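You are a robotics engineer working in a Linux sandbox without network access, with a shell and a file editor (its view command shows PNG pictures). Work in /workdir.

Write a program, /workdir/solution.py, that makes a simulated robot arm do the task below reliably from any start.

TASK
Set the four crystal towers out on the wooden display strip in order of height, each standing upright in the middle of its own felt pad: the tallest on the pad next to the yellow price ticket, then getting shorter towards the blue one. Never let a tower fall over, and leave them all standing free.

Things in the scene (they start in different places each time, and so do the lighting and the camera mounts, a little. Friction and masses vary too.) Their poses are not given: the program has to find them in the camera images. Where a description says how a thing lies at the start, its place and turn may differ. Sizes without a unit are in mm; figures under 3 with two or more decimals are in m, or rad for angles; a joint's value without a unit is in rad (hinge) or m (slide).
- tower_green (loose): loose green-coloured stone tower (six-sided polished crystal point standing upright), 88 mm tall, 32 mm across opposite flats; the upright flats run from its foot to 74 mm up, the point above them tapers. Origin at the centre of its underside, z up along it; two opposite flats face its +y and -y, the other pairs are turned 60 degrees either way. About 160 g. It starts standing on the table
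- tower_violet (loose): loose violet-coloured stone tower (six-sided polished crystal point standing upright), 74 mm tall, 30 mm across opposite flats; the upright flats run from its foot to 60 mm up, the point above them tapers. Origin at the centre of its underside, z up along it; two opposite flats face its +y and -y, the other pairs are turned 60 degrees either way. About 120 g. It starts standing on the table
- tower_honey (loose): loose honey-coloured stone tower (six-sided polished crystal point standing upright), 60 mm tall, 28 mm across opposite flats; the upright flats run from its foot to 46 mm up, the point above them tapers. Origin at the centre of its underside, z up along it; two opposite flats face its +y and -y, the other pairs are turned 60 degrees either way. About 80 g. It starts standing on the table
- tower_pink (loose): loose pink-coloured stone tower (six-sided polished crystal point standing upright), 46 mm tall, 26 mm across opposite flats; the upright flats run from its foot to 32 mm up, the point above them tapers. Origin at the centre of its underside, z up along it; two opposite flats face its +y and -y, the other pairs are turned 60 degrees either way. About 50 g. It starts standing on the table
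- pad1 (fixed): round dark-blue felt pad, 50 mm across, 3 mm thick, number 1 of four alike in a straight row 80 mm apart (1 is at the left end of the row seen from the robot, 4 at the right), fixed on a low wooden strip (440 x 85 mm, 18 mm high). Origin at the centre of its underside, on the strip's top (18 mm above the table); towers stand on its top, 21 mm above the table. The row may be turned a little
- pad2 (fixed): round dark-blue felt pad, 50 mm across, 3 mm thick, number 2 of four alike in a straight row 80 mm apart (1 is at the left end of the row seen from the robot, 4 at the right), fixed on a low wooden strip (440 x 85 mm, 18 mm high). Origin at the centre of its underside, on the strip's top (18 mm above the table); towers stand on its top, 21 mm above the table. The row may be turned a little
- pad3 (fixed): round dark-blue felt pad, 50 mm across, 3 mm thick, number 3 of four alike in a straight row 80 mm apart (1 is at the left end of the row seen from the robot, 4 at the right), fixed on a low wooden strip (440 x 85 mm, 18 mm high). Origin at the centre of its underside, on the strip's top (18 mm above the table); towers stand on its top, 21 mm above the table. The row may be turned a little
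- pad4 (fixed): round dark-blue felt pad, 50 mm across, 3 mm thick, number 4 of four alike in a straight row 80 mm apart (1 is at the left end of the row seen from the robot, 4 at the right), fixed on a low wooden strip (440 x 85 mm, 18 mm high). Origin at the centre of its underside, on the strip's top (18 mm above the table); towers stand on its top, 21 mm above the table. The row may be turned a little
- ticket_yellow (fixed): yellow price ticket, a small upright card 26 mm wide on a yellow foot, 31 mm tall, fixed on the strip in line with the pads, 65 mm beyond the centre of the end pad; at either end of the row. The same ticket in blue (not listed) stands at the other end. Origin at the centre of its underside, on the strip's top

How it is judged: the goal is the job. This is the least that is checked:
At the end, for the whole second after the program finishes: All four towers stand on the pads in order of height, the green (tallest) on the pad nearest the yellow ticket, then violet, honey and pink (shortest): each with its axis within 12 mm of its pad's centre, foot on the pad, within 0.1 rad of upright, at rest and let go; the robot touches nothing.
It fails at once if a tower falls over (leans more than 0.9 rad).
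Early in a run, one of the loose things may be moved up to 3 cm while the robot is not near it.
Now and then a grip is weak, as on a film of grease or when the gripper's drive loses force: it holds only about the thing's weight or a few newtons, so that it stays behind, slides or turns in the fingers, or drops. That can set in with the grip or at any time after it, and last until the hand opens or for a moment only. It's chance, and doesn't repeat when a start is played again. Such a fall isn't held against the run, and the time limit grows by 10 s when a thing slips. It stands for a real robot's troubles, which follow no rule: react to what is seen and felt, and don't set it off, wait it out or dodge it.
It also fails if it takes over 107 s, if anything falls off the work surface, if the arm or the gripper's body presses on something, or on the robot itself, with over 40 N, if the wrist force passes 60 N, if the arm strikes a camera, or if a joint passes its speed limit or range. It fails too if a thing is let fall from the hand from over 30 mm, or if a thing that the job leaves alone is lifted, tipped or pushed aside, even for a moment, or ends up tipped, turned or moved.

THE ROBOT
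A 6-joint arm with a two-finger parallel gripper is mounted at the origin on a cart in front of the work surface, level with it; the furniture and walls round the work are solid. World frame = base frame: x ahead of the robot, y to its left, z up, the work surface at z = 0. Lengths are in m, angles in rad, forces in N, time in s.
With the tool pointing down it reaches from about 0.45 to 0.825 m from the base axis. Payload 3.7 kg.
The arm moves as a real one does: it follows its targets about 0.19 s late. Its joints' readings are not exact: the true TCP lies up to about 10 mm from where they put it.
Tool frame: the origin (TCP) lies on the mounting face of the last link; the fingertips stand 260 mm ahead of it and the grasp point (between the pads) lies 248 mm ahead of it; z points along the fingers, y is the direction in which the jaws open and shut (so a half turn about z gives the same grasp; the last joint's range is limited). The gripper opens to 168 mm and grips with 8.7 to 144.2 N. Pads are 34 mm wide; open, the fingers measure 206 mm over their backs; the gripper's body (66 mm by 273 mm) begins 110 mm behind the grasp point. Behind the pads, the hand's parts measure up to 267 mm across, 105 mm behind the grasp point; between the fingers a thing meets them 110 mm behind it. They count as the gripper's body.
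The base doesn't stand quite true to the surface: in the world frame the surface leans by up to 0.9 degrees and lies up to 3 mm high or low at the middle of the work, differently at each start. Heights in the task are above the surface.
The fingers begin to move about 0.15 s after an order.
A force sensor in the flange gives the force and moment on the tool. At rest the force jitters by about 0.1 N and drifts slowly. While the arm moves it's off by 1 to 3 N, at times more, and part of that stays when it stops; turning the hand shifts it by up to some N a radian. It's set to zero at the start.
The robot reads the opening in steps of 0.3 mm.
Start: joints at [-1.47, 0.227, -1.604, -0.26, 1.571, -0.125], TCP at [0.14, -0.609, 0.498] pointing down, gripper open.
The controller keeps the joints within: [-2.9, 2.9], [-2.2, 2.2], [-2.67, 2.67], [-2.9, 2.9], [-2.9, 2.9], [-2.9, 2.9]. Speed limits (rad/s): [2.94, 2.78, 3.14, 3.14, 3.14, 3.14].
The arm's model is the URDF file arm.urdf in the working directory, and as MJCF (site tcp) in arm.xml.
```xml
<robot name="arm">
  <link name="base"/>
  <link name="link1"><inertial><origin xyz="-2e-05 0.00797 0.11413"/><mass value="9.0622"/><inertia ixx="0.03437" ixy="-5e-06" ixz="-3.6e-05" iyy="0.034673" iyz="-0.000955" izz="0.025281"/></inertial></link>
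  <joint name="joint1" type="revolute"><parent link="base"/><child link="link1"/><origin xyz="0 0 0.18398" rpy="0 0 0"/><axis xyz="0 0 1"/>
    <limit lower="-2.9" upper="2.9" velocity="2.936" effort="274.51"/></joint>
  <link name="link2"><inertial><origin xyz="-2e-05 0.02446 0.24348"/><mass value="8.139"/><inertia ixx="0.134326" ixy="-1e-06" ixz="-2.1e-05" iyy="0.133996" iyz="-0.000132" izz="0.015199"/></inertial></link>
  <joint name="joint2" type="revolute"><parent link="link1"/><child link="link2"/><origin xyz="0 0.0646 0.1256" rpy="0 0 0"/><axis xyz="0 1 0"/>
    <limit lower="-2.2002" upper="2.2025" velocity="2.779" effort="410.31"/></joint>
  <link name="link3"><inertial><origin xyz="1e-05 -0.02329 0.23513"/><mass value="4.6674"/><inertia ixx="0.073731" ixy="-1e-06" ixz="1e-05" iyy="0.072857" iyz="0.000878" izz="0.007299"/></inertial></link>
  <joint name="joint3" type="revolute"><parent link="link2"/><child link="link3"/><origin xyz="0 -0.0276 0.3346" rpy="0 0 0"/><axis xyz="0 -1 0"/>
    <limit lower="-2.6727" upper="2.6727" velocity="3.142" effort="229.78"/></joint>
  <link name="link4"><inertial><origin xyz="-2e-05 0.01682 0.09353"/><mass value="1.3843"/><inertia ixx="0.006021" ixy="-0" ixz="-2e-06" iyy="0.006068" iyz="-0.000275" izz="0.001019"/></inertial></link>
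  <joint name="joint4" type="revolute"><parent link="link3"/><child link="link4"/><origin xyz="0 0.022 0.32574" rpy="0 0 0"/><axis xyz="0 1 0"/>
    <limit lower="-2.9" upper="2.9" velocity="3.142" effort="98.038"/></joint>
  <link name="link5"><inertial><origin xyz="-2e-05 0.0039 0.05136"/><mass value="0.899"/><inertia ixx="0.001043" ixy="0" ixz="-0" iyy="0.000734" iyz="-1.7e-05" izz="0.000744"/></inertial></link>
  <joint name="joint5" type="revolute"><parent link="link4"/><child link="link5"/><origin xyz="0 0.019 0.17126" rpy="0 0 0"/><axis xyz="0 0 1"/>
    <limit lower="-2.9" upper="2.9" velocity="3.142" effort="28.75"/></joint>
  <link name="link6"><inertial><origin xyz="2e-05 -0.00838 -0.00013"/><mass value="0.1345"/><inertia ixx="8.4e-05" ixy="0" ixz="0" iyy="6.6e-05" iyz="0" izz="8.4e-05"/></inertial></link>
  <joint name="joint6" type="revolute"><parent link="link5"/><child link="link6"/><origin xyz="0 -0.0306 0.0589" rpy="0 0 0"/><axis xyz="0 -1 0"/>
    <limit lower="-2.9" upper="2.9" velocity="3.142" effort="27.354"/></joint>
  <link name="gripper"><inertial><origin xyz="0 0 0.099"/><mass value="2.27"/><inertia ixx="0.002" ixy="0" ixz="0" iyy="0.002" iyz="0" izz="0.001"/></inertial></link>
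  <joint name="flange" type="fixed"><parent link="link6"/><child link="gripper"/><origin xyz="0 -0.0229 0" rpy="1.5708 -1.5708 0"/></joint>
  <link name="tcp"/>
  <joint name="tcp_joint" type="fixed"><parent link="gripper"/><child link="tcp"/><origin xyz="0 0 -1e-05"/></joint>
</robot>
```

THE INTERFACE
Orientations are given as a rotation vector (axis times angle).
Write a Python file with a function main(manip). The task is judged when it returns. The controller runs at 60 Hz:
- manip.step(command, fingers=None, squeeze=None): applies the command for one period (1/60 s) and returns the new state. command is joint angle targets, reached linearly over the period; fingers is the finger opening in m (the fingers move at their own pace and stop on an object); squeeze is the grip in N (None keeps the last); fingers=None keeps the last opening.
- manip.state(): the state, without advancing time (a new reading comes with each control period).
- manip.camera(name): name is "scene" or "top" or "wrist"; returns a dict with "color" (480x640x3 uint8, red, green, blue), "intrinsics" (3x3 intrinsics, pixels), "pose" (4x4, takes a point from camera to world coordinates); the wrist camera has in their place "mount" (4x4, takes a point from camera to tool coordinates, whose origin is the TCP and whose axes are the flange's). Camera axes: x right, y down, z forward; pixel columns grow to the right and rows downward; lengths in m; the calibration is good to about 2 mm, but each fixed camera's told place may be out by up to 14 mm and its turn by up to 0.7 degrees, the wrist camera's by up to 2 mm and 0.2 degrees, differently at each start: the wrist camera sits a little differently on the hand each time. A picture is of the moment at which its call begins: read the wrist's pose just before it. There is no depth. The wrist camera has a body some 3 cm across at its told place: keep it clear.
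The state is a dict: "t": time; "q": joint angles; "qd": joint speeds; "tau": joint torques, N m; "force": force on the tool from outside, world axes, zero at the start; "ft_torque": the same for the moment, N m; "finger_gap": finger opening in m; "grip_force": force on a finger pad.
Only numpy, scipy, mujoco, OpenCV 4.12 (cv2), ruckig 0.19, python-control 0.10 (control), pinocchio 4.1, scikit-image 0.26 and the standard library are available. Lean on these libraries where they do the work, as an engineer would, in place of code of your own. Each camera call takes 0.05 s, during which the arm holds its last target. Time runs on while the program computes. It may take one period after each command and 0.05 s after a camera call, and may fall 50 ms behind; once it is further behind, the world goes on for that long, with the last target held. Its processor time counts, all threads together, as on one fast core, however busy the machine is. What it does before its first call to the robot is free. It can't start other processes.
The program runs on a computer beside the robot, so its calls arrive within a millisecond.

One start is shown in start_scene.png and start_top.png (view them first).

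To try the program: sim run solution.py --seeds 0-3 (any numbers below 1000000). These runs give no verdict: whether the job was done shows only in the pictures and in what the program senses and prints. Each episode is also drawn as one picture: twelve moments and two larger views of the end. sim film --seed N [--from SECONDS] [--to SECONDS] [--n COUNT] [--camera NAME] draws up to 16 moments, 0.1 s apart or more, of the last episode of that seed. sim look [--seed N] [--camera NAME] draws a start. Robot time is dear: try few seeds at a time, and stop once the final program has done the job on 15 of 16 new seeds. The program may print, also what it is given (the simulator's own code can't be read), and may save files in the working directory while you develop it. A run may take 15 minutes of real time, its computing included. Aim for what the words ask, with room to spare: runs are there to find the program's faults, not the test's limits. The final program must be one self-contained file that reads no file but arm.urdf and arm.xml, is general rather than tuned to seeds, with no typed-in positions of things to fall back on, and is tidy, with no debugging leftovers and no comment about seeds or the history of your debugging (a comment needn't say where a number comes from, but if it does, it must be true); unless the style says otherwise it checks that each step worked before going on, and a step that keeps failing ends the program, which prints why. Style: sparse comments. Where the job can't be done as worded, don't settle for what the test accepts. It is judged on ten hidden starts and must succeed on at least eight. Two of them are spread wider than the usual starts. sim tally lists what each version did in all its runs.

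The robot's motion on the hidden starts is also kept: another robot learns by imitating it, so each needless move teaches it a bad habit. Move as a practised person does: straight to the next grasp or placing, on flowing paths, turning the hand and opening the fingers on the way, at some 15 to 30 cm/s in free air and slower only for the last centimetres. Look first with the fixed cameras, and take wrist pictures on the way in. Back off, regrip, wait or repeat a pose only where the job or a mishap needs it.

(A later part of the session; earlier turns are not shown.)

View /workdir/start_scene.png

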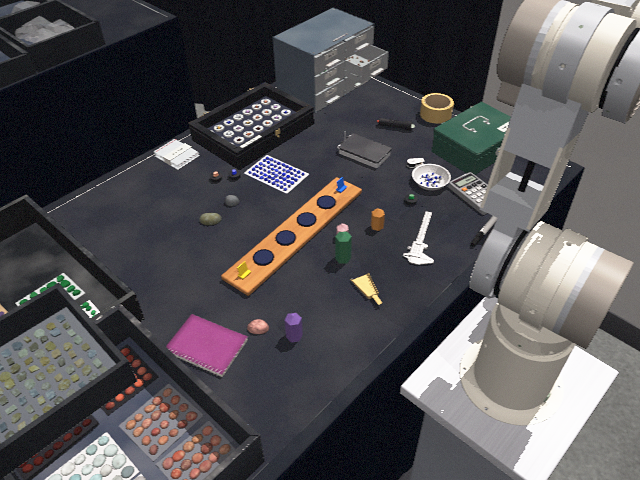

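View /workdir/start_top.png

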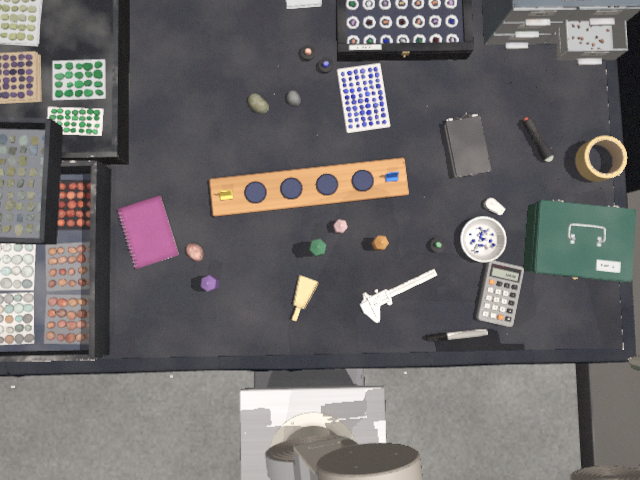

            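other[:2] += np.sign(guess[4]) * (tower.above - tower.below) * frame(guess * (1 - PITCH))[:2, 0]
        else:
            cov, other = spread(0.02, 0.02, sigma_z, 3, FIXED), guess + (0, 0, 0, np.pi / 6, 0)
        fits = [self.fit([(tower.shape(g), tower.colour)], g, cov, hidden, reaches) for g in (guess, other)]
        return max(fits, key=lambda fit: fit.matched)


def good(fit, least, share=0.75):
    return fit.matched >= max(least, share * fit.telling)


def is_lying(pose):
    return abs(pose[4]) > 0.9


class Tower:
    """A tower, with its origin on its axis at the height where it is grasped."""

    def __init__(self, colour):
        self.colour = colour
        height, flats, self.width = TOWERS[colour]
        self.radius = self.width / np.sqrt(3)
        self.below = 0.65 * flats
        self.above = height - self.below
        ends, point = (-self.below, flats - self.below), ring(0.0015, self.above, 6)
        # Standing, its flats face the jaws; fallen, it rests on a flat and its edges face them.
        self.upright, self.fallen = (np.vstack([ring(self.radius, z, 6, turn=turn) for z in ends] + [point])
                                     for turn in (0, np.pi / 6))
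        self.cloud = np.vstack([ring(self.radius, z, 12) for z in np.linspace(*ends, 5)] + [point])
        self.pose = self.pad = None
        self.cov = None  # set once the wrist camera has seen it
        self.lying = self.done = False
        self.mishaps = 0

    def shape(self, pose=None):
        return self.fallen if (self.lying if pose is None else is_lying(pose)) else self.upright

    def points(self):
        return moved(frame(self.pose), self.shape())

    @property
    def top(self):
        return self.points()[:, 2].max()

    @property
    def opening(self):
        return (2 * self.radius if self.lying else self.width) + 2 * JAW_PLAY


def find_row(top):
    """The strip's pose, with its y axis along the row and pointing to the robot's left."""
    wood = (likeness(top.image, "wood") > 0.5).astype(np.uint8)
    contours, _ = cv2.findContours(wood, cv2.RETR_EXTERNAL, cv2.CHAIN_APPROX_SIMPLE)
    solid = cv2.drawContours(top.blank(), contours, -1, 1, -1)
    solid = cv2.morphologyEx(solid, cv2.MORPH_OPEN, cv2.getStructuringElement(cv2.MORPH_ELLIPSE, (21, 21)))
    fits = []
    for contour in cv2.findContours(solid, cv2.RETR_EXTERNAL, cv2.CHAIN_APPROX_SIMPLE)[0]:
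        centre, size, angle = cv2.minAreaRect(top.unproject(contour[:, 0], STRIP_TOP)[:, :2].astype(np.float32))
        if max(size) > 0.3:
            guess = np.r_[centre, 0, wrap(np.radians(angle) + np.pi / 2 * (size[0] > size[1]), np.pi), 0]
            fits.append(top.fit(ROW_PARTS, guess, spread(0.03, 0.03, FIXED, 0.1, FIXED), top.covered, (14, 8, 5, 3)))
    best = max(fits, key=lambda fit: fit.matched, default=None)
    if best is None or best.matched < 100:
        raise Mishap("the strip was not found")
    return best.pose


def yellow_is_left(top, row):
    """Tell the tickets apart by how much bluer one is than the other."""
    blueness = []
    for ticket in TICKETS:
        red, _, blue = top.image[top.paint(top.blank(), moved(frame(row), ticket)) > 0].mean(axis=0)
        blueness.append((blue - red) / (blue + red))
    if abs(blueness[0] - blueness[1]) < 0.1:
        raise Mishap("the tickets could not be told apart")
    return blueness[0] < blueness[1]


def find_tower(tower, top, scene, row):
    """A standing tower's pose from above, with the side view to rule out look-alikes."""
    best, highest = None, 0.45
    for _, guess in top.search(tower, np.r_[0.8 * row[:2], tower.below, 0, 0], top.covered, 0.5, count=5):
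        if not NEAREST - 0.1 < np.hypot(*guess[:2]) < FARTHEST + 0.03:
            continue
        from_above, guess = top.search(tower, guess, top.covered, 0.01)[0]
        from_side = scene.search(tower, guess, scene.covered, 0.05)[0][0]
        fit = top.fit_tower(tower, guess, FIXED, top.covered)
        score = 0.45 * from_above + 0.25 * from_side + 0.3 * fit.matched / RIM_POINTS
        if score > highest:
            best, highest = fit.pose, score
    if best is None:
        raise Mishap(f"the {tower.colour} tower was not found")
    return best


def find_clutter(top, towers):
    """Points where something other than a tower stands out from the table cloth."""
    image = cv2.blur(top.image, (2, 2)).astype(np.int16)
    cloth = cv2.medianBlur(cv2.resize(top.image, (80, 60), interpolation=cv2.INTER_AREA), 21)
    excess = (image - cv2.resize(cloth, image.shape[1::-1])).max(axis=2)
    mask = cv2.morphologyEx((excess > 38).astype(np.uint8), cv2.MORPH_OPEN, np.ones((2, 2), np.uint8))
    for tower in towers:
        top.paint(mask, tower.points(), value=0, grow=3)
    rows, columns = np.nonzero(mask[::2, ::2])
    return top.unproject(2 * np.c_[columns, rows], CLUTTER_TOP)


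class Scene:
    """Where the row, the towers and the clutter are, and how the held tower sits in the hand."""

    def __init__(self, top, side):
        self.towers = [Tower(colour) for colour in TOWERS]
        self.row, self.row_cov = find_row(top), None
        for tower, pad in zip(self.towers, PAD_Y if yellow_is_left(top, self.row) else PAD_Y[::-1]):
            tower.pose, tower.pad = find_tower(tower, top, side, self.row), pad
        self.clutter = find_clutter(top, self.towers)
        self.correction = np.eye(4)  # from the top camera's coordinates to the arm's
        self.corrected = False
        self.held = self.grip = None

    def seat(self, tower):
        """Where the tower's origin belongs."""
        return moved(frame(self.row), [0, tower.pad, PAD_TOP + tower.below])

    def on_strip(self, place):
        return np.all(np.abs(moved(np.linalg.inv(frame(self.row)), place[:3])[:2]) < STRIP[-1, :2])

    def level(self, place):
        """The height of what a tower would rest on."""
        return self.row[2] + PAD_TOP * self.on_strip(place)

    def cluttered(self, place, radius):
        return apart(self.clutter, place).min() < radius

    def hidden(self, view, subject=None):
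        """The mask of whatever may cover a tower, or else the row, or be taken for it."""
        mask, colour = view.blank(), subject and subject.colour
        if colour == "honey":
            view.paint(mask, moved(frame(self.row), STRIP), grow=2)
        if colour == "honey" or (colour == "violet" and not subject.lying):
            for pad in PADS:
                view.paint(mask, moved(frame(self.row), pad), value=int(colour == "violet"))
        eye = view.pose[:3, 3]
        for tower in self.towers:
            if tower is subject or (subject and subject is self.held):
                continue
            if not subject or tower is self.held or apart(tower.pose, eye) < apart(subject.pose, eye):
                view.paint(mask, tower.points(), grow=3)
        return mask | view.covered

    def correct(self, shift):
        """Move all that only the fixed cameras have placed, since it shares their error."""
        self.correction, self.corrected = shift @ self.correction, True
        self.row = pose_of(shift @ frame(self.row))
        self.clutter = moved(shift, self.clutter)
        for tower in self.towers:
            if tower.cov is None:
                tower.pose = pose_of(shift @ frame(tower.pose))

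    def track_row(self, view):
        if self.row_cov is None:
            cov, reaches, least = spread(0.02, 0.02, 0.008, 0.02, FIXED), (40, 20, 8, 3), 70
        else:
            cov, reaches, least = self.row_cov + spread(0.003, 0.003, 0.001, 0.004, 0), (10, 5, 3), 40
        fit = view.fit(ROW_PARTS, self.row, cov, self.hidden(view), reaches)
        if good(fit, least, 0.55):
            self.correct(frame(fit.pose) @ np.linalg.inv(frame(self.row)))
            self.row_cov = fit.cov

    def track_tower(self, view, tower):
        """Update a tower from a wrist picture, and say whether it was seen."""
        if not view.shows(tower.pose):
            return False
        hidden, fit = self.hidden(view, tower), None
        if tower.cov is not None:
            cov = tower.cov + spread(0.002, 0.002, 0.001, 0.05, 0)
            fit = view.fit([(tower.shape(), tower.colour)], tower.pose, cov, hidden, (8, 4, 3))
        if fit is None or not good(fit, 11):
            score, guess = view.search(tower, tower.pose, hidden, 0.055)[0]
            if score < 0.3:
                return False
            fit = view.fit_tower(tower, guess, 0.008 if self.row_cov is None else 0.004, hidden)
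            if not good(fit, 24):
                return False
            if not self.corrected:
                self.correct(frame((fit.pose - tower.pose) * (1, 1, 1, 0, 0)))
        tower.pose, tower.cov = fit.pose, fit.cov
        return True

    def track_grip(self, view, slipped=False):
        """Update the held tower's pose in the hand, and say whether it was seen there."""
        tower, hidden = self.held, self.hidden(view, self.held)
        cov, starts = spread(0.001, 0.002, 0.008, 0.05, 0.08), [self.grip]
        if slipped:
            cov = spread(0.004, 0.002, 0.03, 0.05, 0.3)
            starts += [self.grip + (0, 0, -slide, 0, turn) for slide in (0, 0.015, 0.03) for turn in (-0.4, 0, 0.4)]
        fit = max((view.fit([(tower.shape(), tower.colour)], self.grip, cov, hidden, (14, 7, 3), start, view.hand)
                   for start in starts), key=lambda fit: fit.matched)
        seen = good(fit, 10, 0.7)
        if seen:
            self.grip = fit.pose
        tower.pose = pose_of(view.hand @ frame(self.grip))
        return seen

    def update(self, view, slipped=False):
        """Take in a wrist picture, and return the towers seen in it."""
        seen = [self.held] if self.held and self.track_grip(view, slipped) else []
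        self.track_row(view)
        return seen + [t for t in self.towers if not (t is self.held or t.done) and self.track_tower(view, t)]

    def notice_shifts(self, top):
        """Catch up, from the top camera, with any waiting tower that has been moved."""
        for tower in self.towers:
            if tower.done or tower.lying or tower is self.held or self.on_strip(tower.pose):
                continue
            score, guess = top.search(tower, tower.pose, top.covered, 0.045)[0]
            if score > 0.5 and apart(guess, tower.pose) > 0.008 and not self.cluttered(guess, 0.006):
                fit = top.fit_tower(tower, guess, FIXED, top.covered)
                if fit.matched >= 36:
                    tower.pose, tower.cov = fit.pose, None

    def identify(self, view, tower, distance):
        """Look for a lost tower, standing or fallen, near where it was; say whether it was found."""
        hidden, place = view.covered | (self.hidden(view, tower) if tower.colour == "honey" else 0), tower.pose[:2]
        attitudes = [(tower.below, 0, 0)] + [(tower.width / 2, k * np.pi / 6, np.pi / 2) for k in range(6)]
        guesses = [peak for z, yaw, pitch in attitudes
                   for peak in view.search(tower, np.r_[place, self.row[2] + z, yaw, pitch], hidden, distance, 2)]
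        best, highest = None, 0
        for score, guess in guesses:
            if score < 0.3:
                continue
            guess = np.r_[view.unproject(view.project([guess[:3]]), guess[2] + self.level(guess) - self.row[2])[0],
                          guess[3:]]
            fit = view.fit_tower(tower, guess, 0.003, hidden)
            merit = fit.matched - 15 * (self.cluttered(fit.pose, 0.005) and not self.on_strip(fit.pose))
            if good(fit, 24) and merit > max(highest, 22):
                best, highest = fit, merit
        if best:
            tower.pose, tower.lying = best.pose, is_lying(best.pose)
            tower.cov = None if view.hand is None else best.cov
        return best is not None

    def room(self, tower, pose):
        """The least distance from the open hand, at a pose, to anything but the given tower."""
        things = [moved(frame(t.pose), t.cloud) for t in self.towers if t is not tower]
        things += [moved(frame(self.row), ticket) for ticket in TICKETS]
        if not self.on_strip(pose):
            things.append(self.clutter[apart(self.clutter, pose) < 0.08])
        local = moved(np.linalg.inv(frame(pose)), np.vstack(things))
        half = tower.opening / 2 + FINGER_THICKNESS
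        fingers = ((-FINGER_WIDTH / 2, -half, -TIP), (FINGER_WIDTH / 2, half, 0.11))
        outside = np.vstack([np.maximum(low - local, local - high) for low, high in (fingers, BODY_BOX, CAMERA_BOX)])
        return np.min(np.linalg.norm(np.maximum(outside, 0), axis=1) + np.minimum(outside.max(axis=1), 0))

    def floor(self, path):
        """The lowest safe height of the hand at each pose of a path."""
        tips = hang = tip_depth(path[:, 4])
        girth = 0.056
        if self.held:
            hang = np.maximum(tips, -moved(frame(self.grip), self.held.shape())[:, 2].min())
            girth += 0.035 * self.held.lying
        things = [(t.pose, t.top) for t in self.towers if t is not self.held]
        things += [(moved(frame(self.row), [0, y, 0]), self.row[2] + TICKET_TOP) for y in TICKET_Y]
        lowest = self.row[2] + PAD_TOP + hang + 0.018
        for centre, top in things:
            distance = apart(path, centre)
            lowest = np.maximum(lowest, (distance < 0.076) * (top + tips + 0.008))
            lowest = np.maximum(lowest, (distance < girth) * (top + hang + 0.008))
        return lowest


# ---------------------------------------------------------------- motion

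def stroke(change, speed=CRUISE, periods=0):
    """A straight, jerk-limited change of pose, as offsets for each control period."""
    distance = max(np.linalg.norm(change[:3]), 0.18 * abs(change[3]), 0.35 * abs(change[4]), 1e-4)
    move = ruckig.InputParameter(1)
    move.current_position, move.target_position = [0.0], [distance]
    move.max_velocity, move.max_acceleration, move.max_jerk = [speed], [0.9], [6.0]
    trajectory = ruckig.Trajectory(1)
    ruckig.Ruckig(1).calculate(move, trajectory)
    count = max(int(np.ceil(trajectory.duration / DT)), periods)
    times = np.arange(1, count + 1) / count * trajectory.duration
    return np.outer([trajectory.at_time(t)[0][0] / distance for t in times], change)


def astray(path, pose):
    """Which poses of a path are not straight above or below a given one."""
    return np.linalg.norm((path - pose) * (1, 1, 0, 0.05, 0.05), axis=-1) > 0.002


class Arm:
    """Follows a plan of hand poses. Moves are added onto the plan, so overlapping ones blend."""

    def __init__(self, manip):
        self.model = mujoco.MjModel.from_xml_path("arm.xml")
        self.data = mujoco.MjData(self.model)
        self.manip = manip
        self.state = manip.state()
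        self.q = np.array(self.state["q"])
        self.target = pose_of(self.hand())
        self.plan = np.empty((0, 5))
        self.fingers, self.squeeze = None, SQUEEZE

    def tool(self, q):
        self.data.qpos[:] = q
        mujoco.mj_kinematics(self.model, self.data)
        site = self.data.site("tcp")
        return np.block([[site.xmat.reshape(3, 3), site.xpos[:, None]], [np.eye(4)[3]]])

    def hand(self):
        return self.tool(self.state["q"]) @ np.linalg.inv(TOOL_IN_HAND)

    def solve(self, pose, q):
        """The joint angles for a hand pose close to that of the given ones."""
        goal, jac = frame(pose) @ TOOL_IN_HAND, np.zeros((6, 6))
        for _ in range(2):
            tool = self.tool(q)
            turn = Rotation.from_matrix(goal[:3, :3] @ tool[:3, :3].T).as_rotvec()
            mujoco.mj_comPos(self.model, self.data)
            mujoco.mj_jacSite(self.model, self.data, jac[:3], jac[3:], self.model.site("tcp").id)
            error = np.r_[goal[:3, 3] - tool[:3, 3], turn]
            q = q + jac.T @ np.linalg.solve(jac @ jac.T + 1e-5 * np.eye(6), error)
        return q

    def within_limits(self, q):
        return np.all(np.abs(q) < self.model.jnt_range[:, 1] - 0.02)

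    @property
    def gap(self):
        return self.state["finger_gap"]

    @property
    def push(self):
        return self.state["force"][2]

    @property
    def end(self):
        return (self.plan[-1] if len(self.plan) else self.target).copy()

    def planned(self, count):
        """The next poses of the plan, holding the last one."""
        return np.vstack([self.plan, np.tile(self.end, (count, 1))])[:count]

    def add(self, offsets, delay=0):
        self.plan = self.planned(max(len(self.plan), delay + len(offsets)))
        self.plan[delay:delay + len(offsets)] += offsets
        self.plan[delay + len(offsets):] += offsets[-1]

    def halt(self, overrun=0.6):
        """Drop the plan, drawing the target back towards where the trailing arm is."""
        lead = self.target - pose_of(self.hand())
        self.plan = np.linspace(self.target, self.target - (1 - overrun) * lead, 6)[1:]

    def step(self):
        pose = self.plan[0] if len(self.plan) else self.target
        q = self.solve(pose, self.q)
        excess = np.abs(q - self.q).max() / (JOINT_SPEED * DT)
        if excess > 15 or not self.within_limits(q):
            raise Failure("the path leaves the arm's reach")
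        if excess > 1:
            self.q, self.target = self.q + (q - self.q) / excess, self.target + (pose - self.target) / excess
        else:
            self.q, self.target, self.plan = q, pose, self.plan[1:]
        self.state = self.manip.step(self.q, fingers=self.fingers, squeeze=self.squeeze)

    def picture(self):
        """Take a wrist picture, hurrying before and after it so that the arm keeps its pace."""
        if len(self.plan) > 3:
            ahead = self.planned(9)
            hurried = np.stack([(ahead[0::3] + ahead[1::3]) / 2, ahead[2::3]], axis=1).reshape(6, 5)
            self.plan = np.vstack([hurried, self.plan[9:]])
            for _ in range(3):
                self.step()
        self.state = self.manip.state()
        hand, shot = self.hand(), self.manip.camera("wrist")
        return View(shot, hand @ TOOL_IN_HAND @ shot["mount"], hand, self.gap)


# ---------------------------------------------------------------- the job

class Job:
    def __init__(self, manip):
        self.manip = manip
        self.arm = Arm(manip)
        self.home = self.arm.end
        self.scene = self.survey()
        self.jaw_centre = 0.0  # where the wrist camera sees the middle of the jaws
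        self.origin = None  # the held tower's pose when it was grasped
        self.slipped = False
        self.watch_grip = False

    def fixed_view(self, name, correction=np.eye(4)):
        shot = self.manip.camera(name)
        return View(shot, correction @ shot["pose"])

    def survey(self):
        for _ in range(TRIES):
            try:
                return Scene(self.fixed_view("top"), self.fixed_view("scene"))
            except Mishap as mishap:
                reason = mishap
        raise Failure(reason)

    def look(self, slipped=False):
        return self.scene.update(self.arm.picture(), slipped)

    def gripping(self):
        return self.arm.gap > self.scene.held.width - 0.004

    def step(self):
        self.arm.step()
        if self.scene.held and not self.gripping():
            raise Mishap("it slipped out of the fingers")
        if self.watch_grip and self.arm.state["grip_force"] < 0.85 * SQUEEZE:
            raise Mishap("the grip went weak")

    def run_until(self, periods_left=0):
        while len(self.arm.plan) > periods_left:
            self.step()

    def wait_for(self, condition, seconds):
        for _ in range(int(seconds / DT)):
            if condition():
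                return True
            self.step()
        return condition()

    def settle(self):
        self.run_until()
        self.wait_for(lambda: np.abs(self.arm.state["q"] - self.arm.q).max() < 0.008, 0.5)

    # ---- planning

    def awkwardness(self, tower, pose, now, inertia):
        cramped = max(0, 0.016 - self.scene.room(tower, pose))
        return 250 * cramped + inertia * abs(pose[3] - now) + 0.6 * abs(pose[3] - bearing(pose) / 2)

    def grasp_pose(self, tower, hold):
        """The hand pose for a hold: a rough yaw, and an offset along the finger pads."""
        yaw, offset = hold
        yaw += wrap(tower.pose[3] - yaw, np.pi if tower.lying else np.pi / 3)
        lift = TIP + 0.004 - tower.width / 2 if tower.lying else 0
        return np.r_[moved(frame(np.r_[tower.pose[:3], yaw, 0]), [offset, -self.jaw_centre, lift]), yaw, 0]

    def best_hold(self, tower, now, inertia=0.5):
        """The hold that leaves the fingers room with the least turning."""
        period = np.pi if tower.lying else np.pi / 3
        yaws = now + wrap(tower.pose[3] - now, period) + period * np.arange(-4, 5)
        offsets = (0, -0.008, 0.008) + (-0.016, 0.016) * tower.lying
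        holds = [(yaw, offset) for yaw in yaws if abs(yaw - bearing(tower.pose)) < 1.9 for offset in offsets]
        return min(holds, key=lambda hold: 80 * abs(hold[1])
                   + self.awkwardness(tower, self.grasp_pose(tower, hold), now, inertia))

    def best_room(self, tower):
        return self.scene.room(tower, self.grasp_pose(tower, self.best_hold(tower, 0)))

    def place_pose(self, place, yaw, pitch=0.0):
        """The hand pose that brings the held tower's origin to a place, at a given pitch."""
        grip = self.scene.grip
        pose = np.r_[place, yaw, pitch - grip[4]]
        pose[:3] = moved(frame(pose), -grip[:3])
        return pose

    def cross(self, goal, least_height=0.0, speed=CRUISE):
        """Plan the way to above a goal, moving off as soon as the hand is high enough."""
        arm, start = self.arm, self.arm.end
        across = stroke((goal - start) * (1 - UP), speed)
        progress = np.linalg.norm(across, axis=1) / max(np.linalg.norm(across[-1]), 1e-9)
        radii = np.linalg.norm((start + across)[:, :2], axis=1)
        k = np.argmin(radii)
        shortfall = min(NEAREST, radii[0], radii[-1]) - radii[k]
        if shortfall > 0:  # bow the path round the robot's base
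            bow = progress * (1 - progress)
            across[:, :2] += np.outer(bow / max(bow[k], 0.12), (start + across[k])[:2] * shortfall / radii[k])
        path = start + across
        floor = self.scene.floor(path)
        rise = max(floor.max() + 0.018, least_height) - start[2]
        if rise > 0:
            arm.add(stroke(rise * UP, min(speed, CLIMB)))
        elif rise < -0.03:
            across[:, 2] = rise * progress
        heights = arm.planned(len(path) + len(arm.plan))[:, 2]
        floor = np.where(astray(path, start), floor, -1)
        arm.add(across, next(d for d in itertools.count() if np.all(heights[d:d + len(path)] >= floor)))

    def aim(self, goal):
        """Bend the rest of the plan so that it ends above a goal."""
        self.arm.add(stroke((goal - self.arm.end) * (1 - UP), periods=len(self.arm.plan)))

    def descend(self, height, speed=CLIMB):
        """Plan the way down, beginning as early as the things below allow."""
        arm, end = self.arm, self.arm.end
        down = stroke((height - end[2]) * UP, speed)
        path = arm.planned(len(arm.plan) + len(down))
        headroom = np.where(astray(path, end), np.maximum(path[:, 2] - self.scene.floor(path), 0), 1)
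        drop = np.r_[-down[:, 2], np.full(len(path), -down[-1, 2])]
        arm.add(down, next(d for d in itertools.count() if np.all(drop[:len(path) - d] <= headroom[d:])))

    # ---- picking and placing

    def reach(self, tower):
        """Bring the open fingers round a tower, refining its pose on the way in."""
        arm, scene = self.arm, self.scene
        arm.fingers, arm.squeeze = tower.opening, SQUEEZE
        goal = self.grasp_pose(tower, (arm.end[3], 0))
        if arm.end[2] - TIP < tower.top + 0.02 and np.linalg.norm((goal - arm.end) * (1, 1, 0, 0.02, 1)) < 0.009:
            arm.add(stroke(goal - arm.end, GENTLE))  # the fingers are round it already
            self.run_until(2)
            return
        hold = self.best_hold(tower, arm.end[3] if scene.corrected else 0)
        self.cross(self.grasp_pose(tower, hold), tower.top + TIP + (0.03 if tower.mishaps else 0.05))
        for periods_left in (100, 68, 36):
            if len(arm.plan) > periods_left + 8:
                self.run_until(periods_left)
                self.look()
                hold = self.best_hold(tower, hold[0], inertia=2)
                self.aim(self.grasp_pose(tower, hold))
        goal = self.grasp_pose(tower, hold)
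        cramped = scene.room(tower, goal) < 0.006
        self.descend(goal[2], GENTLE if cramped else CLIMB)
        self.wait_for(lambda: arm.target[2] - TIP < tower.top + (0.012 if cramped else 0.028), 5)
        self.confirm(tower, hold)
        rest = arm.push
        self.wait_for(lambda: arm.target[2] < arm.end[2] + 0.012 or arm.push - rest > 10, 3)
        if arm.push - rest > 10:
            raise Mishap("the fingers came down on something")
        self.confirm(tower, hold)
        self.run_until(6)

    def confirm(self, tower, hold):
        """Check, as the hand comes down, that it is heading for the tower, and trim its aim."""
        arm, scene = self.arm, self.scene
        if tower not in self.look():
            raise Mishap("it is not seen where it was expected")
        goal = self.grasp_pose(tower, hold)
        room = scene.room(tower, goal)
        if apart(goal, arm.end) > 0.007 or (room < 0.002 and self.best_room(tower) > room + 0.004):
            raise Mishap("it or its neighbour is not where the hand was aimed")
        arm.add(stroke(goal - arm.end, periods=len(arm.plan) - 16))

    def grasp(self, tower):
        arm, scene = self.arm, self.scene
        arm.fingers = 0.0
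        self.wait_for(lambda: arm.state["grip_force"] > 0.9 * SQUEEZE, 0.7)
        if not tower.width - 0.003 < arm.gap < 2 * tower.radius + 0.003:
            raise Mishap(f"the fingers closed to {arm.gap * 1000:.0f} mm")
        hand = arm.hand()
        grip = pose_of(np.linalg.inv(hand) @ frame(tower.pose))
        pitch = grip[4] * np.sign(np.cos(grip[3])) if tower.lying else 0
        scene.held, scene.grip = tower, np.array([grip[0], self.jaw_centre, grip[2], 0, pitch])
        tower.pose = self.origin = pose_of(hand @ frame(scene.grip))
        self.slipped = False

    def carry(self, tower, destination):
        """Take the held tower to the place that destination() gives, and stand it there."""
        arm, scene = self.arm, self.scene
        start, grip = arm.end, scene.grip
        self.watch_grip = arm.state["grip_force"] > 0.9 * SQUEEZE
        speed = CRUISE if self.watch_grip else 2 * GENTLE
        yaw = start[3]
        if apart(destination(), tower.pose) > 0.01:
            yaws = [y for y in yaw + np.linspace(-1.6, 1.6, 17) if abs(y - bearing(destination())) < 1.9]
            yaw = min(yaws, key=lambda y: self.awkwardness(tower, np.r_[destination(), y, 0], start[3], 0.7))
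            self.cross(self.place_pose(destination(), yaw), speed=speed)

        def check():
            self.look()
            if grip[2] - scene.grip[2] > 0.008:
                raise Mishap("it slid in the fingers")
            self.aim(self.place_pose(destination(), yaw))

        if not self.slipped:
            self.wait_for(lambda: arm.hand()[2, 3] > start[2] + 0.008, 1)
            check()
            self.jaw_centre = scene.grip[1]
        for periods_left in (64, 32):
            if len(arm.plan) > periods_left + 6:
                self.run_until(periods_left)
                check()
        self.aim(self.place_pose(destination(), yaw))
        height = self.place_pose(destination(), yaw)[2]
        self.descend(height + 0.006, min(speed, CLIMB))
        if len(arm.plan) > 14:
            self.run_until(14)
            check()
        self.set_down(tower, self.place_pose(destination(), yaw)[2])

    def set_down(self, tower, height):
        """Creep down until the held tower is felt to touch, at about a hand height, and let go."""
        arm = self.arm
        margin = 0.009 if self.slipped else 0.005
        arm.add(stroke((height + margin - arm.end[2]) * UP, GENTLE, len(arm.plan)))
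        arm.add(stroke(-(margin + 0.008) * UP, CREEP), max(0, len(arm.plan) - 8))
        pushes = []
        for _ in range(len(arm.plan) + 12):
            near = arm.hand()[2, 3] < height + margin + 0.005
            self.watch_grip &= not near
            self.step()
            pushes.append(arm.push)
            if len(pushes) > 8 and np.mean(pushes[-2:]) - np.median(pushes[-12:-3]) > (3 if near else 8):
                break
        arm.halt(overrun=0)
        self.let_go(tower)

    def let_go(self, tower):
        arm, scene = self.arm, self.scene
        tower.pose = pose_of(arm.hand() @ frame(scene.grip))
        tower.lying = is_lying(tower.pose)
        tower.pose[4] = np.sign(tower.pose[4]) * np.pi / 2 * tower.lying
        tower.cov = spread(0.002, 0.002, 0.002, 0.1, FIXED)
        scene.held, self.watch_grip = None, False
        closed, arm.fingers = arm.gap, tower.opening
        self.run_until()
        scene.notice_shifts(self.fixed_view("top", scene.correction))
        if not self.wait_for(lambda: arm.gap > closed + 0.004, 1.5):
            raise Failure("the fingers do not open")

    def withdraw(self, tower):
        """Rise off a tower that was let go, and check that it is seen standing."""
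        arm, start = self.arm, self.arm.end[2]
        rise = max(tower.top + tip_depth(arm.end[4]) + 0.028 - start, 0.02)
        arm.add(stroke(rise * UP, CLIMB))
        for share in (0.3, 0.7, 0.99):
            self.wait_for(lambda: arm.target[2] > start + share * rise, 1)
            if tower in self.look():
                return
        raise Mishap("it is not seen standing where it was set down")

    def miss(self, tower):
        return apart(tower.pose, self.scene.seat(tower))

    def deliver(self, tower):
        arm, scene = self.arm, self.scene
        if not scene.held:
            self.reach(tower)
            self.grasp(tower)
        elif arm.state["grip_force"] < 0.85 * arm.squeeze or scene.grip[2] < -0.6 * tower.above:
            refuge = self.refuge(tower)
            if refuge is not None:  # too poor a grip to go on with: stand it down to grip afresh
                self.carry(tower, lambda: refuge)
                self.look()
                return
        self.carry(tower, lambda: scene.seat(tower))
        self.withdraw(tower)

    # ---- mishaps

    def refuge(self, tower):
        """The nearest place to stand the held tower, or None if its pad is about as near."""
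        scene = self.scene
        below = np.r_[tower.pose[:2], scene.row[2] + tower.below]
        free = (not scene.on_strip(below) and not scene.cluttered(below, tower.radius + 0.012)
                and scene.room(tower, np.r_[below, self.arm.end[3], 0]) > 0.008)
        place = below if free and apart(below, self.origin) > 0.01 else self.origin[:3]
        return place if apart(place, tower.pose) + 0.04 < self.miss(tower) else None

    def recover(self, tower):
        """Stop, and find out how the tower is: still held, standing or fallen."""
        arm, scene = self.arm, self.scene
        arm.halt()
        self.watch_grip = False
        suspects = [tower]
        if scene.held:
            arm.squeeze, self.slipped = FIRM_SQUEEZE, True
            for _ in range(16):
                arm.step()
            if self.gripping():
                self.look(slipped=True)
                near_origin = apart(tower.pose, self.origin) < 0.015
                rest = self.origin[2] if near_origin else scene.level(tower.pose) + tower.below
                if tower.pose[2] > rest + 0.004 and not tower.lying:
                    return
                self.let_go(tower)
            else:
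                tower.pose = pose_of(arm.hand() @ frame(scene.grip))
                tower.pose[2] = scene.level(tower.pose) + (tower.width / 2 if tower.lying else tower.below)
                tower.cov, scene.held = None, None
                suspects += [t for t in scene.towers if t is not tower and apart(t.pose, tower.pose) < 0.13]
        arm.fingers = tower.opening
        self.run_until()
        self.wait_for(lambda: arm.gap > tower.opening - 0.004, 1)
        for suspect in suspects:
            suspect.done = False
        seen = self.look()
        for suspect in suspects:
            if suspect not in seen:
                self.locate(suspect)

    def locate(self, tower):
        """Find a lost tower from above it, or else from the top camera with the arm out of the way."""
        arm, scene = self.arm, self.scene
        place = tower.pose[:2] * np.clip(NEAREST / np.hypot(*tower.pose[:2]), 1, None)
        self.cross(np.r_[place, 0, arm.end[3], 0], scene.row[2] + 0.19)
        self.settle()
        view = arm.picture()
        if scene.identify(view, tower, 0.16) or scene.track_tower(view, tower):
            return
        self.cross(self.home, self.home[2])
        for periods_left in (len(arm.plan) // 2, 0):
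            self.run_until(periods_left)
            arm.halt(overrun=1)
            self.settle()
            if scene.identify(self.fixed_view("top", scene.correction), tower, 0.35):
                return
            self.cross(self.home, self.home[2])
        raise Failure(f"the {tower.colour} tower is lost")

    def raising_pose(self, tower):
        """A hand pose over free table, in front of the row, with room to lean either way."""
        scene = self.scene
        spots = moved(frame(scene.row), box(np.arange(-0.24, -0.08, 0.02), np.arange(-0.21, 0.22, 0.03), [0.024]))
        poses = [np.r_[spot, bearing(spot) + side * np.pi / 2 + skew, 0]
                 for spot in spots for side in (-1, 1) for skew in (0, -0.3, 0.3)
                 if NEAREST - 0.02 < np.hypot(*spot[:2]) < 0.56 and abs(spot[1]) < 0.18]

        def cost(pose):
            room = min(scene.room(tower, pose + lean * PITCH) for lean in (-LEAN, 0, LEAN))
            ends = moved(frame(pose), box(np.linspace(-0.04, 0.04, 5), [0], [0]))
            near = scene.clutter[apart(scene.clutter, pose) < 0.1]
            bed = min((apart(near, end).min(initial=1) for end in ends)) - tower.radius
            return (400 * max(0, 0.025 - min(room, bed + 0.01)) + 3 * apart(pose, tower.pose)
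                    + 0.4 * abs(pose[3] - self.arm.end[3]))

        best = min(poses, key=cost)
        if min(scene.room(tower, best + lean * PITCH) for lean in (-LEAN, LEAN)) < 0.004:
            raise Failure(f"there is no room to stand the {tower.colour} tower up")
        return best

    def stand_up(self, tower):
        """Lay a fallen tower on free table, grip it with the hand leaning, and swing it upright."""
        arm, scene = self.arm, self.scene
        self.reach(tower)
        self.grasp(tower)
        spot = self.raising_pose(tower)
        sense = np.sign(scene.grip[4])  # +1 if its point is towards the hand's x
        goal = self.place_pose(np.r_[spot[:2], scene.row[2] + tower.width / 2], spot[3], scene.grip[4])
        self.cross(goal)
        self.descend(goal[2] + 0.012)
        self.slipped = True
        self.set_down(tower, goal[2])

        along = max(tower.below, tip_depth(LEAN) + 0.005) - tower.below
        height = tip_depth(LEAN) + 0.0035 - tower.width / 2

        def leaning():
            place = moved(frame(tower.pose * (1 - PITCH)), [sense * along, -self.jaw_centre, height])
            return np.r_[place, tower.pose[3], sense * LEAN]

        arm.add(stroke(0.025 * UP, GENTLE))
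        self.settle()
        if tower not in self.look():
            raise Mishap("it is not seen where it was laid")
        arm.add(stroke((leaning() - arm.end) * (1 - UP)))
        arm.add(stroke((leaning()[2] - arm.end[2]) * UP, GENTLE / 2), len(arm.plan) - 20)
        self.settle()
        self.grasp(tower)

        arm.add(stroke((tower.below + 0.015) * UP, CLIMB))
        arm.add(stroke(-scene.grip[4] * PITCH - arm.end[4] * PITCH), 14)
        self.settle()
        self.look()
        goal = self.place_pose(np.r_[tower.pose[:2], self.origin[2] - tower.width / 2 + tower.below], arm.end[3])
        arm.add(stroke(goal + 0.012 * UP - arm.end, GENTLE))
        self.slipped = True
        self.set_down(tower, goal[2])
        self.withdraw(tower)

    def next_tower(self):
        """One in trouble first; otherwise the tallest that the fingers have room for."""
        waiting = [t for t in self.scene.towers if not t.done]
        urgent = [t for t in waiting if t is self.scene.held or t.lying or self.scene.on_strip(t.pose)]
        if self.scene.held or urgent:
            return self.scene.held or urgent[0]
        return next((t for t in waiting if self.best_room(t) > 0.004), None) or max(waiting, key=self.best_room)

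    def run(self):
        scene = self.scene
        while not all(tower.done for tower in scene.towers):
            tower = self.next_tower()
            try:
                self.stand_up(tower) if tower.lying else self.deliver(tower)
            except Mishap as mishap:
                print(f"{tower.colour} tower: {mishap}")
                tower.mishaps += 1
                if tower.mishaps > TRIES and not scene.held:
                    raise Failure(f"the {tower.colour} tower keeps going wrong") from mishap
                self.recover(tower)
            for t in scene.towers:
                if not (t.done or t.lying or t is scene.held) and self.miss(t) < CENTRED:
                    t.done = True
                    print(f"{t.colour} tower placed, seen {self.miss(t) * 1000:.1f} mm from the middle of its pad")
        if self.arm.end[2] - TIP < tower.top + 0.015:
            self.arm.add(stroke((tower.top + TIP + 0.028 - self.arm.end[2]) * UP, CLIMB))
        self.settle()


def main(manip):
    try:
        Job(manip).run()
    except Failure as failure:
        print(f"stopped: {failure}")
E
cat > mkdev.py <<'E'
s=open('solution.py').read().replace('def main(manip):','def real_main(manip):')
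s+='''
import pickle,time
REC={'log':[],'pics':[],'ev':[]}
class Rec:
    def __init__(s,m): s.m=m; s.t=0
    def state(s): return s.m.state()
    def step(s,q,fingers=None,squeeze=None):
        st=s.m.step(q,fingers=fingers,squeeze=squeeze); s.t=st['t']; REC['log'].append((st,np.array(q),fingers)); return st
    def camera(s,n):
        st=s.m.state(); c=s.m.camera(n); REC['pics'].append((n,st,c)); return c
def trace(name):
    f=getattr(Job,name)
    def g(self,*a,**k):
        REC['ev'].append((self.manip.t,name,getattr(a[0],'colour','') if a else ''))
        return f(self,*a,**k)
    setattr(Job,name,g)
for n in ('reach','grasp','carry','set_down','withdraw','recover','locate','stand_up','let_go'): trace(n)
_look=Job.look
def look(self,*a,**k):
    t=time.process_time(); r=_look(self,*a,**k); S=self.scene
    REC['ev'].append((self.manip.t,'look',dict(i=len(REC['pics'])-1,seen=[x.colour for x in r],row=S.row.copy(),hand=pose_of(self.arm.hand()),poses={x.colour:x.pose.copy() for x in S.towers},lying={x.colour:x.lying for x in S.towers},held=S.held and S.held.colour,grip=S.grip.copy() if S.held else None,cpu=time.process_time()-t)))
    return r
Job.look=look
def main(manip):
    for v in REC.values(): v.clear()
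    try: real_main(Rec(manip))
    finally:
        n=f'd/r{int(time.time()*100)%10000000}.pkl' if not getattr(manip,'mock',0) else 'd/mock.pkl'; pickle.dump(REC,open(n,'wb')); print(n)
'''
open('dev.py','w').write(s)
E
sed -i "s|v=View(c,A.tool(st\['q'\])@np.linalg.inv(TOOL_IN_HAND),st\['finger_gap'\])|v=View(c,A.tool(st['q'])@c['mount'],A.tool(st['q'])@np.linalg.inv(TOOL_IN_HAND),st['finger_gap'])|; s|draw(Tower(c_).points(p),|draw(moved(frame(p),Tower(c_).fallen if d['lying'][c_] else Tower(c_).upright),|" an.py
sed -i "s|View(o\['top'\]),View(o\['scene'\])|View(o['top'],o['top']['pose']),View(o['scene'],o['scene']['pose'])|" t4.py
cat > mock.py <<'E'
"""My own stand-in for the robot, for exercising recovery paths without robot time."""
import sys,pickle,glob,collections,numpy as np,mujoco,cv2
from scipy.spatial import ConvexHull
from scipy.spatial.transform import Rotation as Rot
import solution as S
CAL=pickle.load(open(sorted(glob.glob('d/p*.pkl'))[0],'rb'))
COL=dict(green=(70,160,95),violet=(160,110,200),honey=(225,150,60),pink=(235,185,180)); MASS=dict(green=.16,violet=.12,honey=.08,pink=.05)
def v2s(v): return ' '.join(f'{x:.5f}' for x in np.ravel(v))
def faces(V):
    h=ConvexHull(V); out={}
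    for s,e in zip(h.simplices,h.equations): out.setdefault(tuple(e.round(4)),set()).update(s)
    return [(np.array(k[:3]),V[list(i)]) for k,i in out.items()]
class Mock:
    mock=1
    def __init__(s,seed,slip=None,lie=None,pair=False):
        r=s.r=np.random.default_rng(seed); s.slip=slip; s.ngrip=0; s.tg=None; s.weak=False; s.notes=[]
        s.row=np.r_[r.uniform(.58,.66),r.uniform(-.05,.13),0,r.uniform(-.19,.19),0]; s.left=r.random()<.5
        s.tw={c:S.Tower(c) for c in COL}; P=[]
        while len(P)<4:
            p=np.r_[r.uniform(.36,.58),r.uniform(-.28,.28)]
            if pair and len(P)==1: a=r.uniform(0,7); p=P[0]+.039*np.r_[np.cos(a),np.sin(a)]
            l=S.moved(np.linalg.inv(S.frame(s.row)),np.r_[p,0])
            if np.hypot(*p)>.44 and l[0]<-.085 and all(np.linalg.norm(p-q)>(.038 if pair and len(P)==1 else .065) for q in P): P.append(p)
        P=[P[i] for i in r.permutation(4)]
        x='<mujoco><option timestep="0.001" cone="elliptic" impratio="10" integrator="implicitfast" noslip_iterations="2"/><default><geom solref="0.004 1" friction="0.6" condim="3"/></default><asset>'
        for c,t in s.tw.items(): x+=f'<mesh name="{c}" vertex="{v2s(t.upright)}"/>'
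        x+=f'</asset><worldbody><geom name="table" type="plane" size="2 2 .1"/><body pos="{v2s(s.row[:3])}" euler="0 0 {np.degrees(s.row[3])}"><geom type="box" size=".0425 .22 .009" pos="0 0 .009"/>'
        for y in S.PAD_Y: x+=f'<geom type="cylinder" size=".025 .0015" pos="0 {y} .0195"/>'
        for y in S.TICKET_Y: x+=f'<geom type="box" size=".004 .013 .0155" pos="0 {y} .0335"/>'
        x+='</body>'
        for (c,t),p in zip(s.tw.items(),P): x+=f'<body name="{c}" pos="{p[0]} {p[1]} {t.below}" euler="0 0 {r.uniform(0,60)}"><freejoint name="{c}"/><geom name="{c}" type="mesh" mesh="{c}" mass="{MASS[c]}"/></body>'
        s.am=mujoco.MjModel.from_xml_path('arm.xml'); s.ad=mujoco.MjData(s.am); s.q=np.array([-1.47,.227,-1.604,-.26,1.571,-.125]); s.qd=np.zeros(6); s.off=r.normal(0,.003,6); s.cmd=collections.deque([s.q.copy()]*4); s.fc=collections.deque([(.168,20)]*9); s.last=(.168,20); s.ft=.168
        H=s.hand(); qt=Rot.from_matrix(H[:3,:3]).as_quat(scalar_first=True); pq=f'pos="{v2s(H[:3,3])}" quat="{v2s(qt)}"'
        x+=f'<body name="m" mocap="true" {pq}/><body name="h" {pq} gravcomp="1"><freejoint/><inertial pos="0 0 0" mass="3" diaginertia=".3 .3 .3"/><geom name="body" type="box" size=".033 .137 .07" pos="0 0 .178"/><geom name="cam" type="box" size=".015 .015 .015" pos=".086 -.017 .208"/>'
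        for n,k in (('a',1),('b',-1)): x+=f'<body gravcomp="1"><joint name="{n}" type="slide" axis="0 {k} 0" damping="30" armature=".5"/><geom name="{n}" type="box" size=".017 .0095 .06" pos="0 {k*.0095} .048" mass=".05" priority="1" friction="0.9" contype="2" conaffinity="1"/></body>'
        x+='</body></worldbody><equality><weld body1="m" body2="h" solref="0.012 1"/><joint joint1="a" joint2="b" solref="0.003 1"/></equality><actuator><position joint="a" kp="20000" forcerange="-20 20"/><position joint="b" kp="20000" forcerange="-20 20"/></actuator></mujoco>'
        s.m=mujoco.MjModel.from_xml_string(x); s.d=mujoco.MjData(s.m); s.d.joint('a').qpos=s.d.joint('b').qpos=.084; s.t=0; s.F=np.zeros(3); s.N=0; s.peak=0; s.lie=lie; s.fell={}
        mujoco.mj_forward(s.m,s.d); s.fc3={c:faces(t.upright) for c,t in s.tw.items()}
        s.err={n:S.frame(np.r_[r.uniform(-.01,.01,3)*(1,1,.5),r.uniform(-.005,.005),0]) for n in ('top','scene')}; s.merr=S.frame(np.r_[r.uniform(-.001,.001,3),0,r.uniform(-.003,.003)]); s.film=[]; s.low=9
    def hand(s):
        s.ad.qpos[:]=s.q+s.off; mujoco.mj_kinematics(s.am,s.ad); T=np.eye(4); T[:3,:3]=s.ad.site_xmat[0].reshape(3,3); T[:3,3]=s.ad.site_xpos[0]; return T@np.linalg.inv(S.TOOL_IN_HAND)
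    def T(s,n): b=s.d.body(n); T=np.eye(4); T[:3,:3]=b.xmat.reshape(3,3); T[:3,3]=b.xpos; return T
    def gap(s): return float(s.d.joint('a').qpos[0]+s.d.joint('b').qpos[0])
    def state(s): return dict(t=s.t,q=s.q.copy(),qd=s.qd.copy(),force=s.F+s.r.normal(0,.3+min(1,np.abs(s.qd).max()*2),3),finger_gap=s.gap(),grip_force=s.N*(.6 if s.weak else 1))
    def step(s,q,fingers=None,squeeze=None):
        s.cmd.append(np.array(q)); c=s.cmd.popleft(); s.last=(s.last[0] if fingers is None else fingers,squeeze or s.last[1]); s.fc.append(s.last); f,sq=s.fc.popleft()
        s.m.actuator_forcerange[:]=(-sq,max(sq,20)); F=np.zeros(3); N=0
        if s.N>5 and s.tg is None and f<.01: s.tg=s.t; s.ngrip+=1
        if f>.01: s.tg=None
        s.weak=bool(s.slip and s.tg is not None and s.ngrip==s.slip[0] and s.slip[1]<=s.t-s.tg<s.slip[1]+s.slip[2])
        near=min(COL,key=lambda c:np.linalg.norm(s.d.body(c).xpos-s.d.body('h').xpos))
        for n in 'ab': s.m.geom(n).friction[0]=s.slip[3]*MASS[near]*9.81/(2*sq) if s.weak else .9
        for i in range(17):
            h=1/60/17; s.m.opt.timestep=h; w=15.; s.qd+=h*(w*w*(c-s.q)-2*w*.93*s.qd); s.q=s.q+h*s.qd
            H=s.hand(); s.d.mocap_pos[0]=H[:3,3]; s.d.mocap_quat[0]=Rot.from_matrix(H[:3,:3]).as_quat(scalar_first=True)
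            s.ft=np.clip(s.ft+np.clip(f-s.ft,-.155*h,.155*h),s.gap()-.006,s.gap()+.006); s.d.ctrl[:]=s.ft/2; mujoco.mj_step(s.m,s.d)
        s.low=min(s.low,s.ad.body('link4').xpos[2])
        ids={s.m.geom(n).id:n for n in ('a','b','body','cam')}; f6=np.zeros(6)
        for i,k in enumerate(s.d.contact):
            for g,o,sg in ((k.geom1,k.geom2,-1),(k.geom2,k.geom1,1)):
                if g in ids:
                    mujoco.mj_contactForce(s.m,s.d,i,f6); F+=sg*k.frame.reshape(3,3).T@f6[:3]; on=s.m.geom(o).name
                    if ids[g]=='a': N+=f6[0]
                    if f6[0]>.3 and (ids[g] in ('body','cam') or on!=near):
                        n=f'{ids[g]} hits {on or "strip"}'
                        if not any(n in z for z in s.notes): s.notes.append(f'{n} @{s.t:.1f}')
        s.F=F; s.N=N; s.peak=max(s.peak,np.linalg.norm(F)); s.t+=1/60
        for c in COL:
            if s.T(c)[2,2]<.3 and c not in s.fell: s.fell[c]=round(s.t,1)
        if s.t>125: raise RuntimeError('timeout')
        return s.state()
    def render(s,P,K):
        im=np.full((960,1280,3),(62,62,70),np.uint8); W=np.linalg.inv(P); R=S.frame(s.row); H=s.T('h'); g=s.gap()/2
        o=[(9,R,faces(S.STRIP),(225,150,75))]+[(8,R,faces(p),(50,55,100)) for p in S.PADS]
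        d=lambda p:np.linalg.norm(p-P[:3,3])
        o+=[(7,R,faces(t),c) for t,c in zip(S.TICKETS,((240,220,60),(50,110,220))[::1 if s.left else -1])]
        o+=[(d(s.T(c)[:3,3]),s.T(c),s.fc3[c],COL[c]) for c in COL]
        for k in (1,-1): o.append((.02,H,faces(S.box((-.017,.017),(k*g,k*(g+.019)),(-.012,.11))),(120,118,105)))
        o.append((.01,H,faces(S.box((-.033,.028),(-.137,.137),(.11,.165))),(150,148,140)))
        for _,T,fs,col in sorted(o,key=lambda z:-z[0]):
            for n,V in fs:
                n=T[:3,:3]@n; V=S.moved(T,V)
                if n@(P[:3,3]-V[0])<=0: continue
                p=S.moved(W,V)@K.T
                if p[:,2].min()<.005: continue
                u=(p[:,:2]/p[:,2:])*2+.5
                cv2.fillConvexPoly(im,cv2.convexHull(np.round(u*16).astype(np.int32)),tuple(float(x) for x in np.array(col)*(.7+.3*max(0,n@[.3,.3,.9]))),shift=4)
        return cv2.GaussianBlur(cv2.resize(im,(640,480),interpolation=cv2.INTER_AREA),(3,3),.6)
    def camera(s,n):
        if n=='wrist':
            c=CAL['pics'][0]; out=dict(color=s.render(s.hand()@S.TOOL_IN_HAND@s.merr@c['mount'],c['intrinsics']),intrinsics=c['intrinsics'],mount=c['mount'])
        else: c=CAL[n]; out=dict(color=s.render(s.err[n]@c['pose'],c['intrinsics']),intrinsics=c['intrinsics'],pose=c['pose'])
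        for _ in range(3): s.step(s.cmd[-1])
        return out
    def verdict(s):
        for _ in range(30): s.step(s.cmd[-1])
        e=[]
        for c,y in zip(COL,S.PAD_Y if s.left else S.PAD_Y[::-1]):
            T=s.T(c); e.append(S.apart(T[:3,3],S.moved(S.frame(s.row),[0,y,0]))*1e3 if T[2,2]>.995 else 999)
        return max(e)<12 and s.N==0,f't={s.t:.1f} miss={np.round(e,1)} peak={s.peak:.0f} fell={s.fell} low4={s.low:.2f} {s.notes}'
def run(a):
    import io,contextlib,traceback,dev
    seed,slip,pair=a; m=Mock(seed,slip,pair=pair); b=io.StringIO()
    with contextlib.redirect_stdout(b):
        try: (dev.main if len(sys.argv)>2 and sys.argv[1]=='one' else dev.real_main)(m) if sys.argv[1]=='one' else S.main(m)
        except Exception: print(traceback.format_exc()[-700:])
    ok,v=m.verdict() if m.t<120 else (False,'timeout')
    return ok,f"{'ok  ' if ok else 'FAIL'} {a} {v} | "+'; '.join(l for l in b.getvalue().splitlines() if 'placed' not in l)
def case(i):
    r=np.random.default_rng(i+1000); mode=sys.argv[1]
    if mode=='plain': return i,None,False
    if mode=='pair': return i,None,True
    if mode=='drop': return i,(int(r.integers(1,5)),round(r.uniform(.5,1.3),2),99,.5),False
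    return i,(int(r.integers(1,5)),round(r.choice([0,r.uniform(0,2.2),r.uniform(0,2.2)]),2).item(),r.choice([.07,.15,99,99]).item(),r.choice([.6,.85,1,1.1,2]).item()),False
if __name__=='__main__':
    if sys.argv[1]=='one': print(run(eval(sys.argv[2]))[1])
    else:
        import multiprocessing as mp
        n=0;R=range(int(sys.argv[2]),int(sys.argv[3]))
        for ok,l in mp.Pool(4).imap(run,[case(i) for i in R]): print(l,flush=True); n+=ok
        print(n,'of',len(R))
E
python t4.py; python mkdev.py; export OMP_NUM_THREADS=1 OPENBLAS_NUM_THREADS=1; time python mock.py plain 0 4
```

```text
10 0.16; 11 0.14; 12 0.15; 13 0.11; 14 0.15; 15 0.13; 16 0.16; 17 0.13; 18 0.12; 19 0.15; 20 0.11; 21 0.16; 22 0.16; 23 0.15; 24 0.15; 25 0.16; 26 0.14; 27 0.15; 28 0.15; 29 0.15; 30 0.17; 31 0.15; 32 0.14; 33 0.15; 34 0.15; 35 0.16; 36 0.17; 37 0.15; 38 0.15; 39 0.14; FAIL (0, None, False) t=10.2 miss=[  3.2 217.1 302.9 127. ] peak=38 fell={} low4=0.34 [] | violet tower: the grip went weak; ^^^^^^^;   File "/workdir/solution.py", line 1033, in <genexpr>;     return next((t for t in waiting if self.best_room(t) > 0.004), None) or max(waiting, key=self.best_room);                                        ~~~~~~~~~~~~~~^^^;   File "/workdir/solution.py", line 714, in best_room;     return self.scene.room(tower, self.grasp_pose(tower, self.best_hold(tower, 0)));                                                          ~~~~~~~~~~~~~~^^^^^^^^^^;   File "/workdir/solution.py", line 708, in best_hold;     offsets = (0, -0.008, 0.008) + (-0.016, 0.016) * tower.lying;                                    ~~~~~~~~~~~~~~~~^~~~~~~~~~~~~; TypeError: can't multiply sequence by non-int of type 'numpy.bool'; 
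FAIL (1, None, False) t=4.3 miss=[293.5 247.4 193.  219.1] peak=37 fell={} low4=0.35 [] | green tower: the grip went weak; ^^^^^^^;   File "/workdir/solution.py", line 1033, in <genexpr>;     return next((t for t in waiting if self.best_room(t) > 0.004), None) or max(waiting, key=self.best_room);                                        ~~~~~~~~~~~~~~^^^;   File "/workdir/solution.py", line 714, in best_room;     return self.scene.room(tower, self.grasp_pose(tower, self.best_hold(tower, 0)));                                                          ~~~~~~~~~~~~~~^^^^^^^^^^;   File "/workdir/solution.py", line 708, in best_hold;     offsets = (0, -0.008, 0.008) + (-0.016, 0.016) * tower.lying;                                    ~~~~~~~~~~~~~~~~^~~~~~~~~~~~~; TypeError: can't multiply sequence by non-int of type 'numpy.bool'; 
FAIL (2, None, False) t=5.4 miss=[415.5 264.5 188.5 272.8] peak=40 fell={} low4=0.35 [] | green tower: the grip went weak; ^^^^^^^;   File "/workdir/solution.py", line 1033, in <genexpr>;     return next((t for t in waiting if self.best_room(t) > 0.004), None) or max(waiting, key=self.best_room);                                        ~~~~~~~~~~~~~~^^^;   File "/workdir/solution.py", line 714, in best_room;     return self.scene.room(tower, self.grasp_pose(tower, self.best_hold(tower, 0)));                                                          ~~~~~~~~~~~~~~^^^^^^^^^^;   File "/workdir/solution.py", line 708, in best_hold;     offsets = (0, -0.008, 0.008) + (-0.016, 0.016) * tower.lying;                                    ~~~~~~~~~~~~~~~~^~~~~~~~~~~~~; TypeError: can't multiply sequence by non-int of type 'numpy.bool'; 
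ok   (3, None, False) t=21.2 miss=[2.  5.9 3.9 0.9] peak=44 fell={} low4=0.33 [] | 
1 of 4

real	0m6.867s
user	0m12.731s
sys	0m0.180s
```

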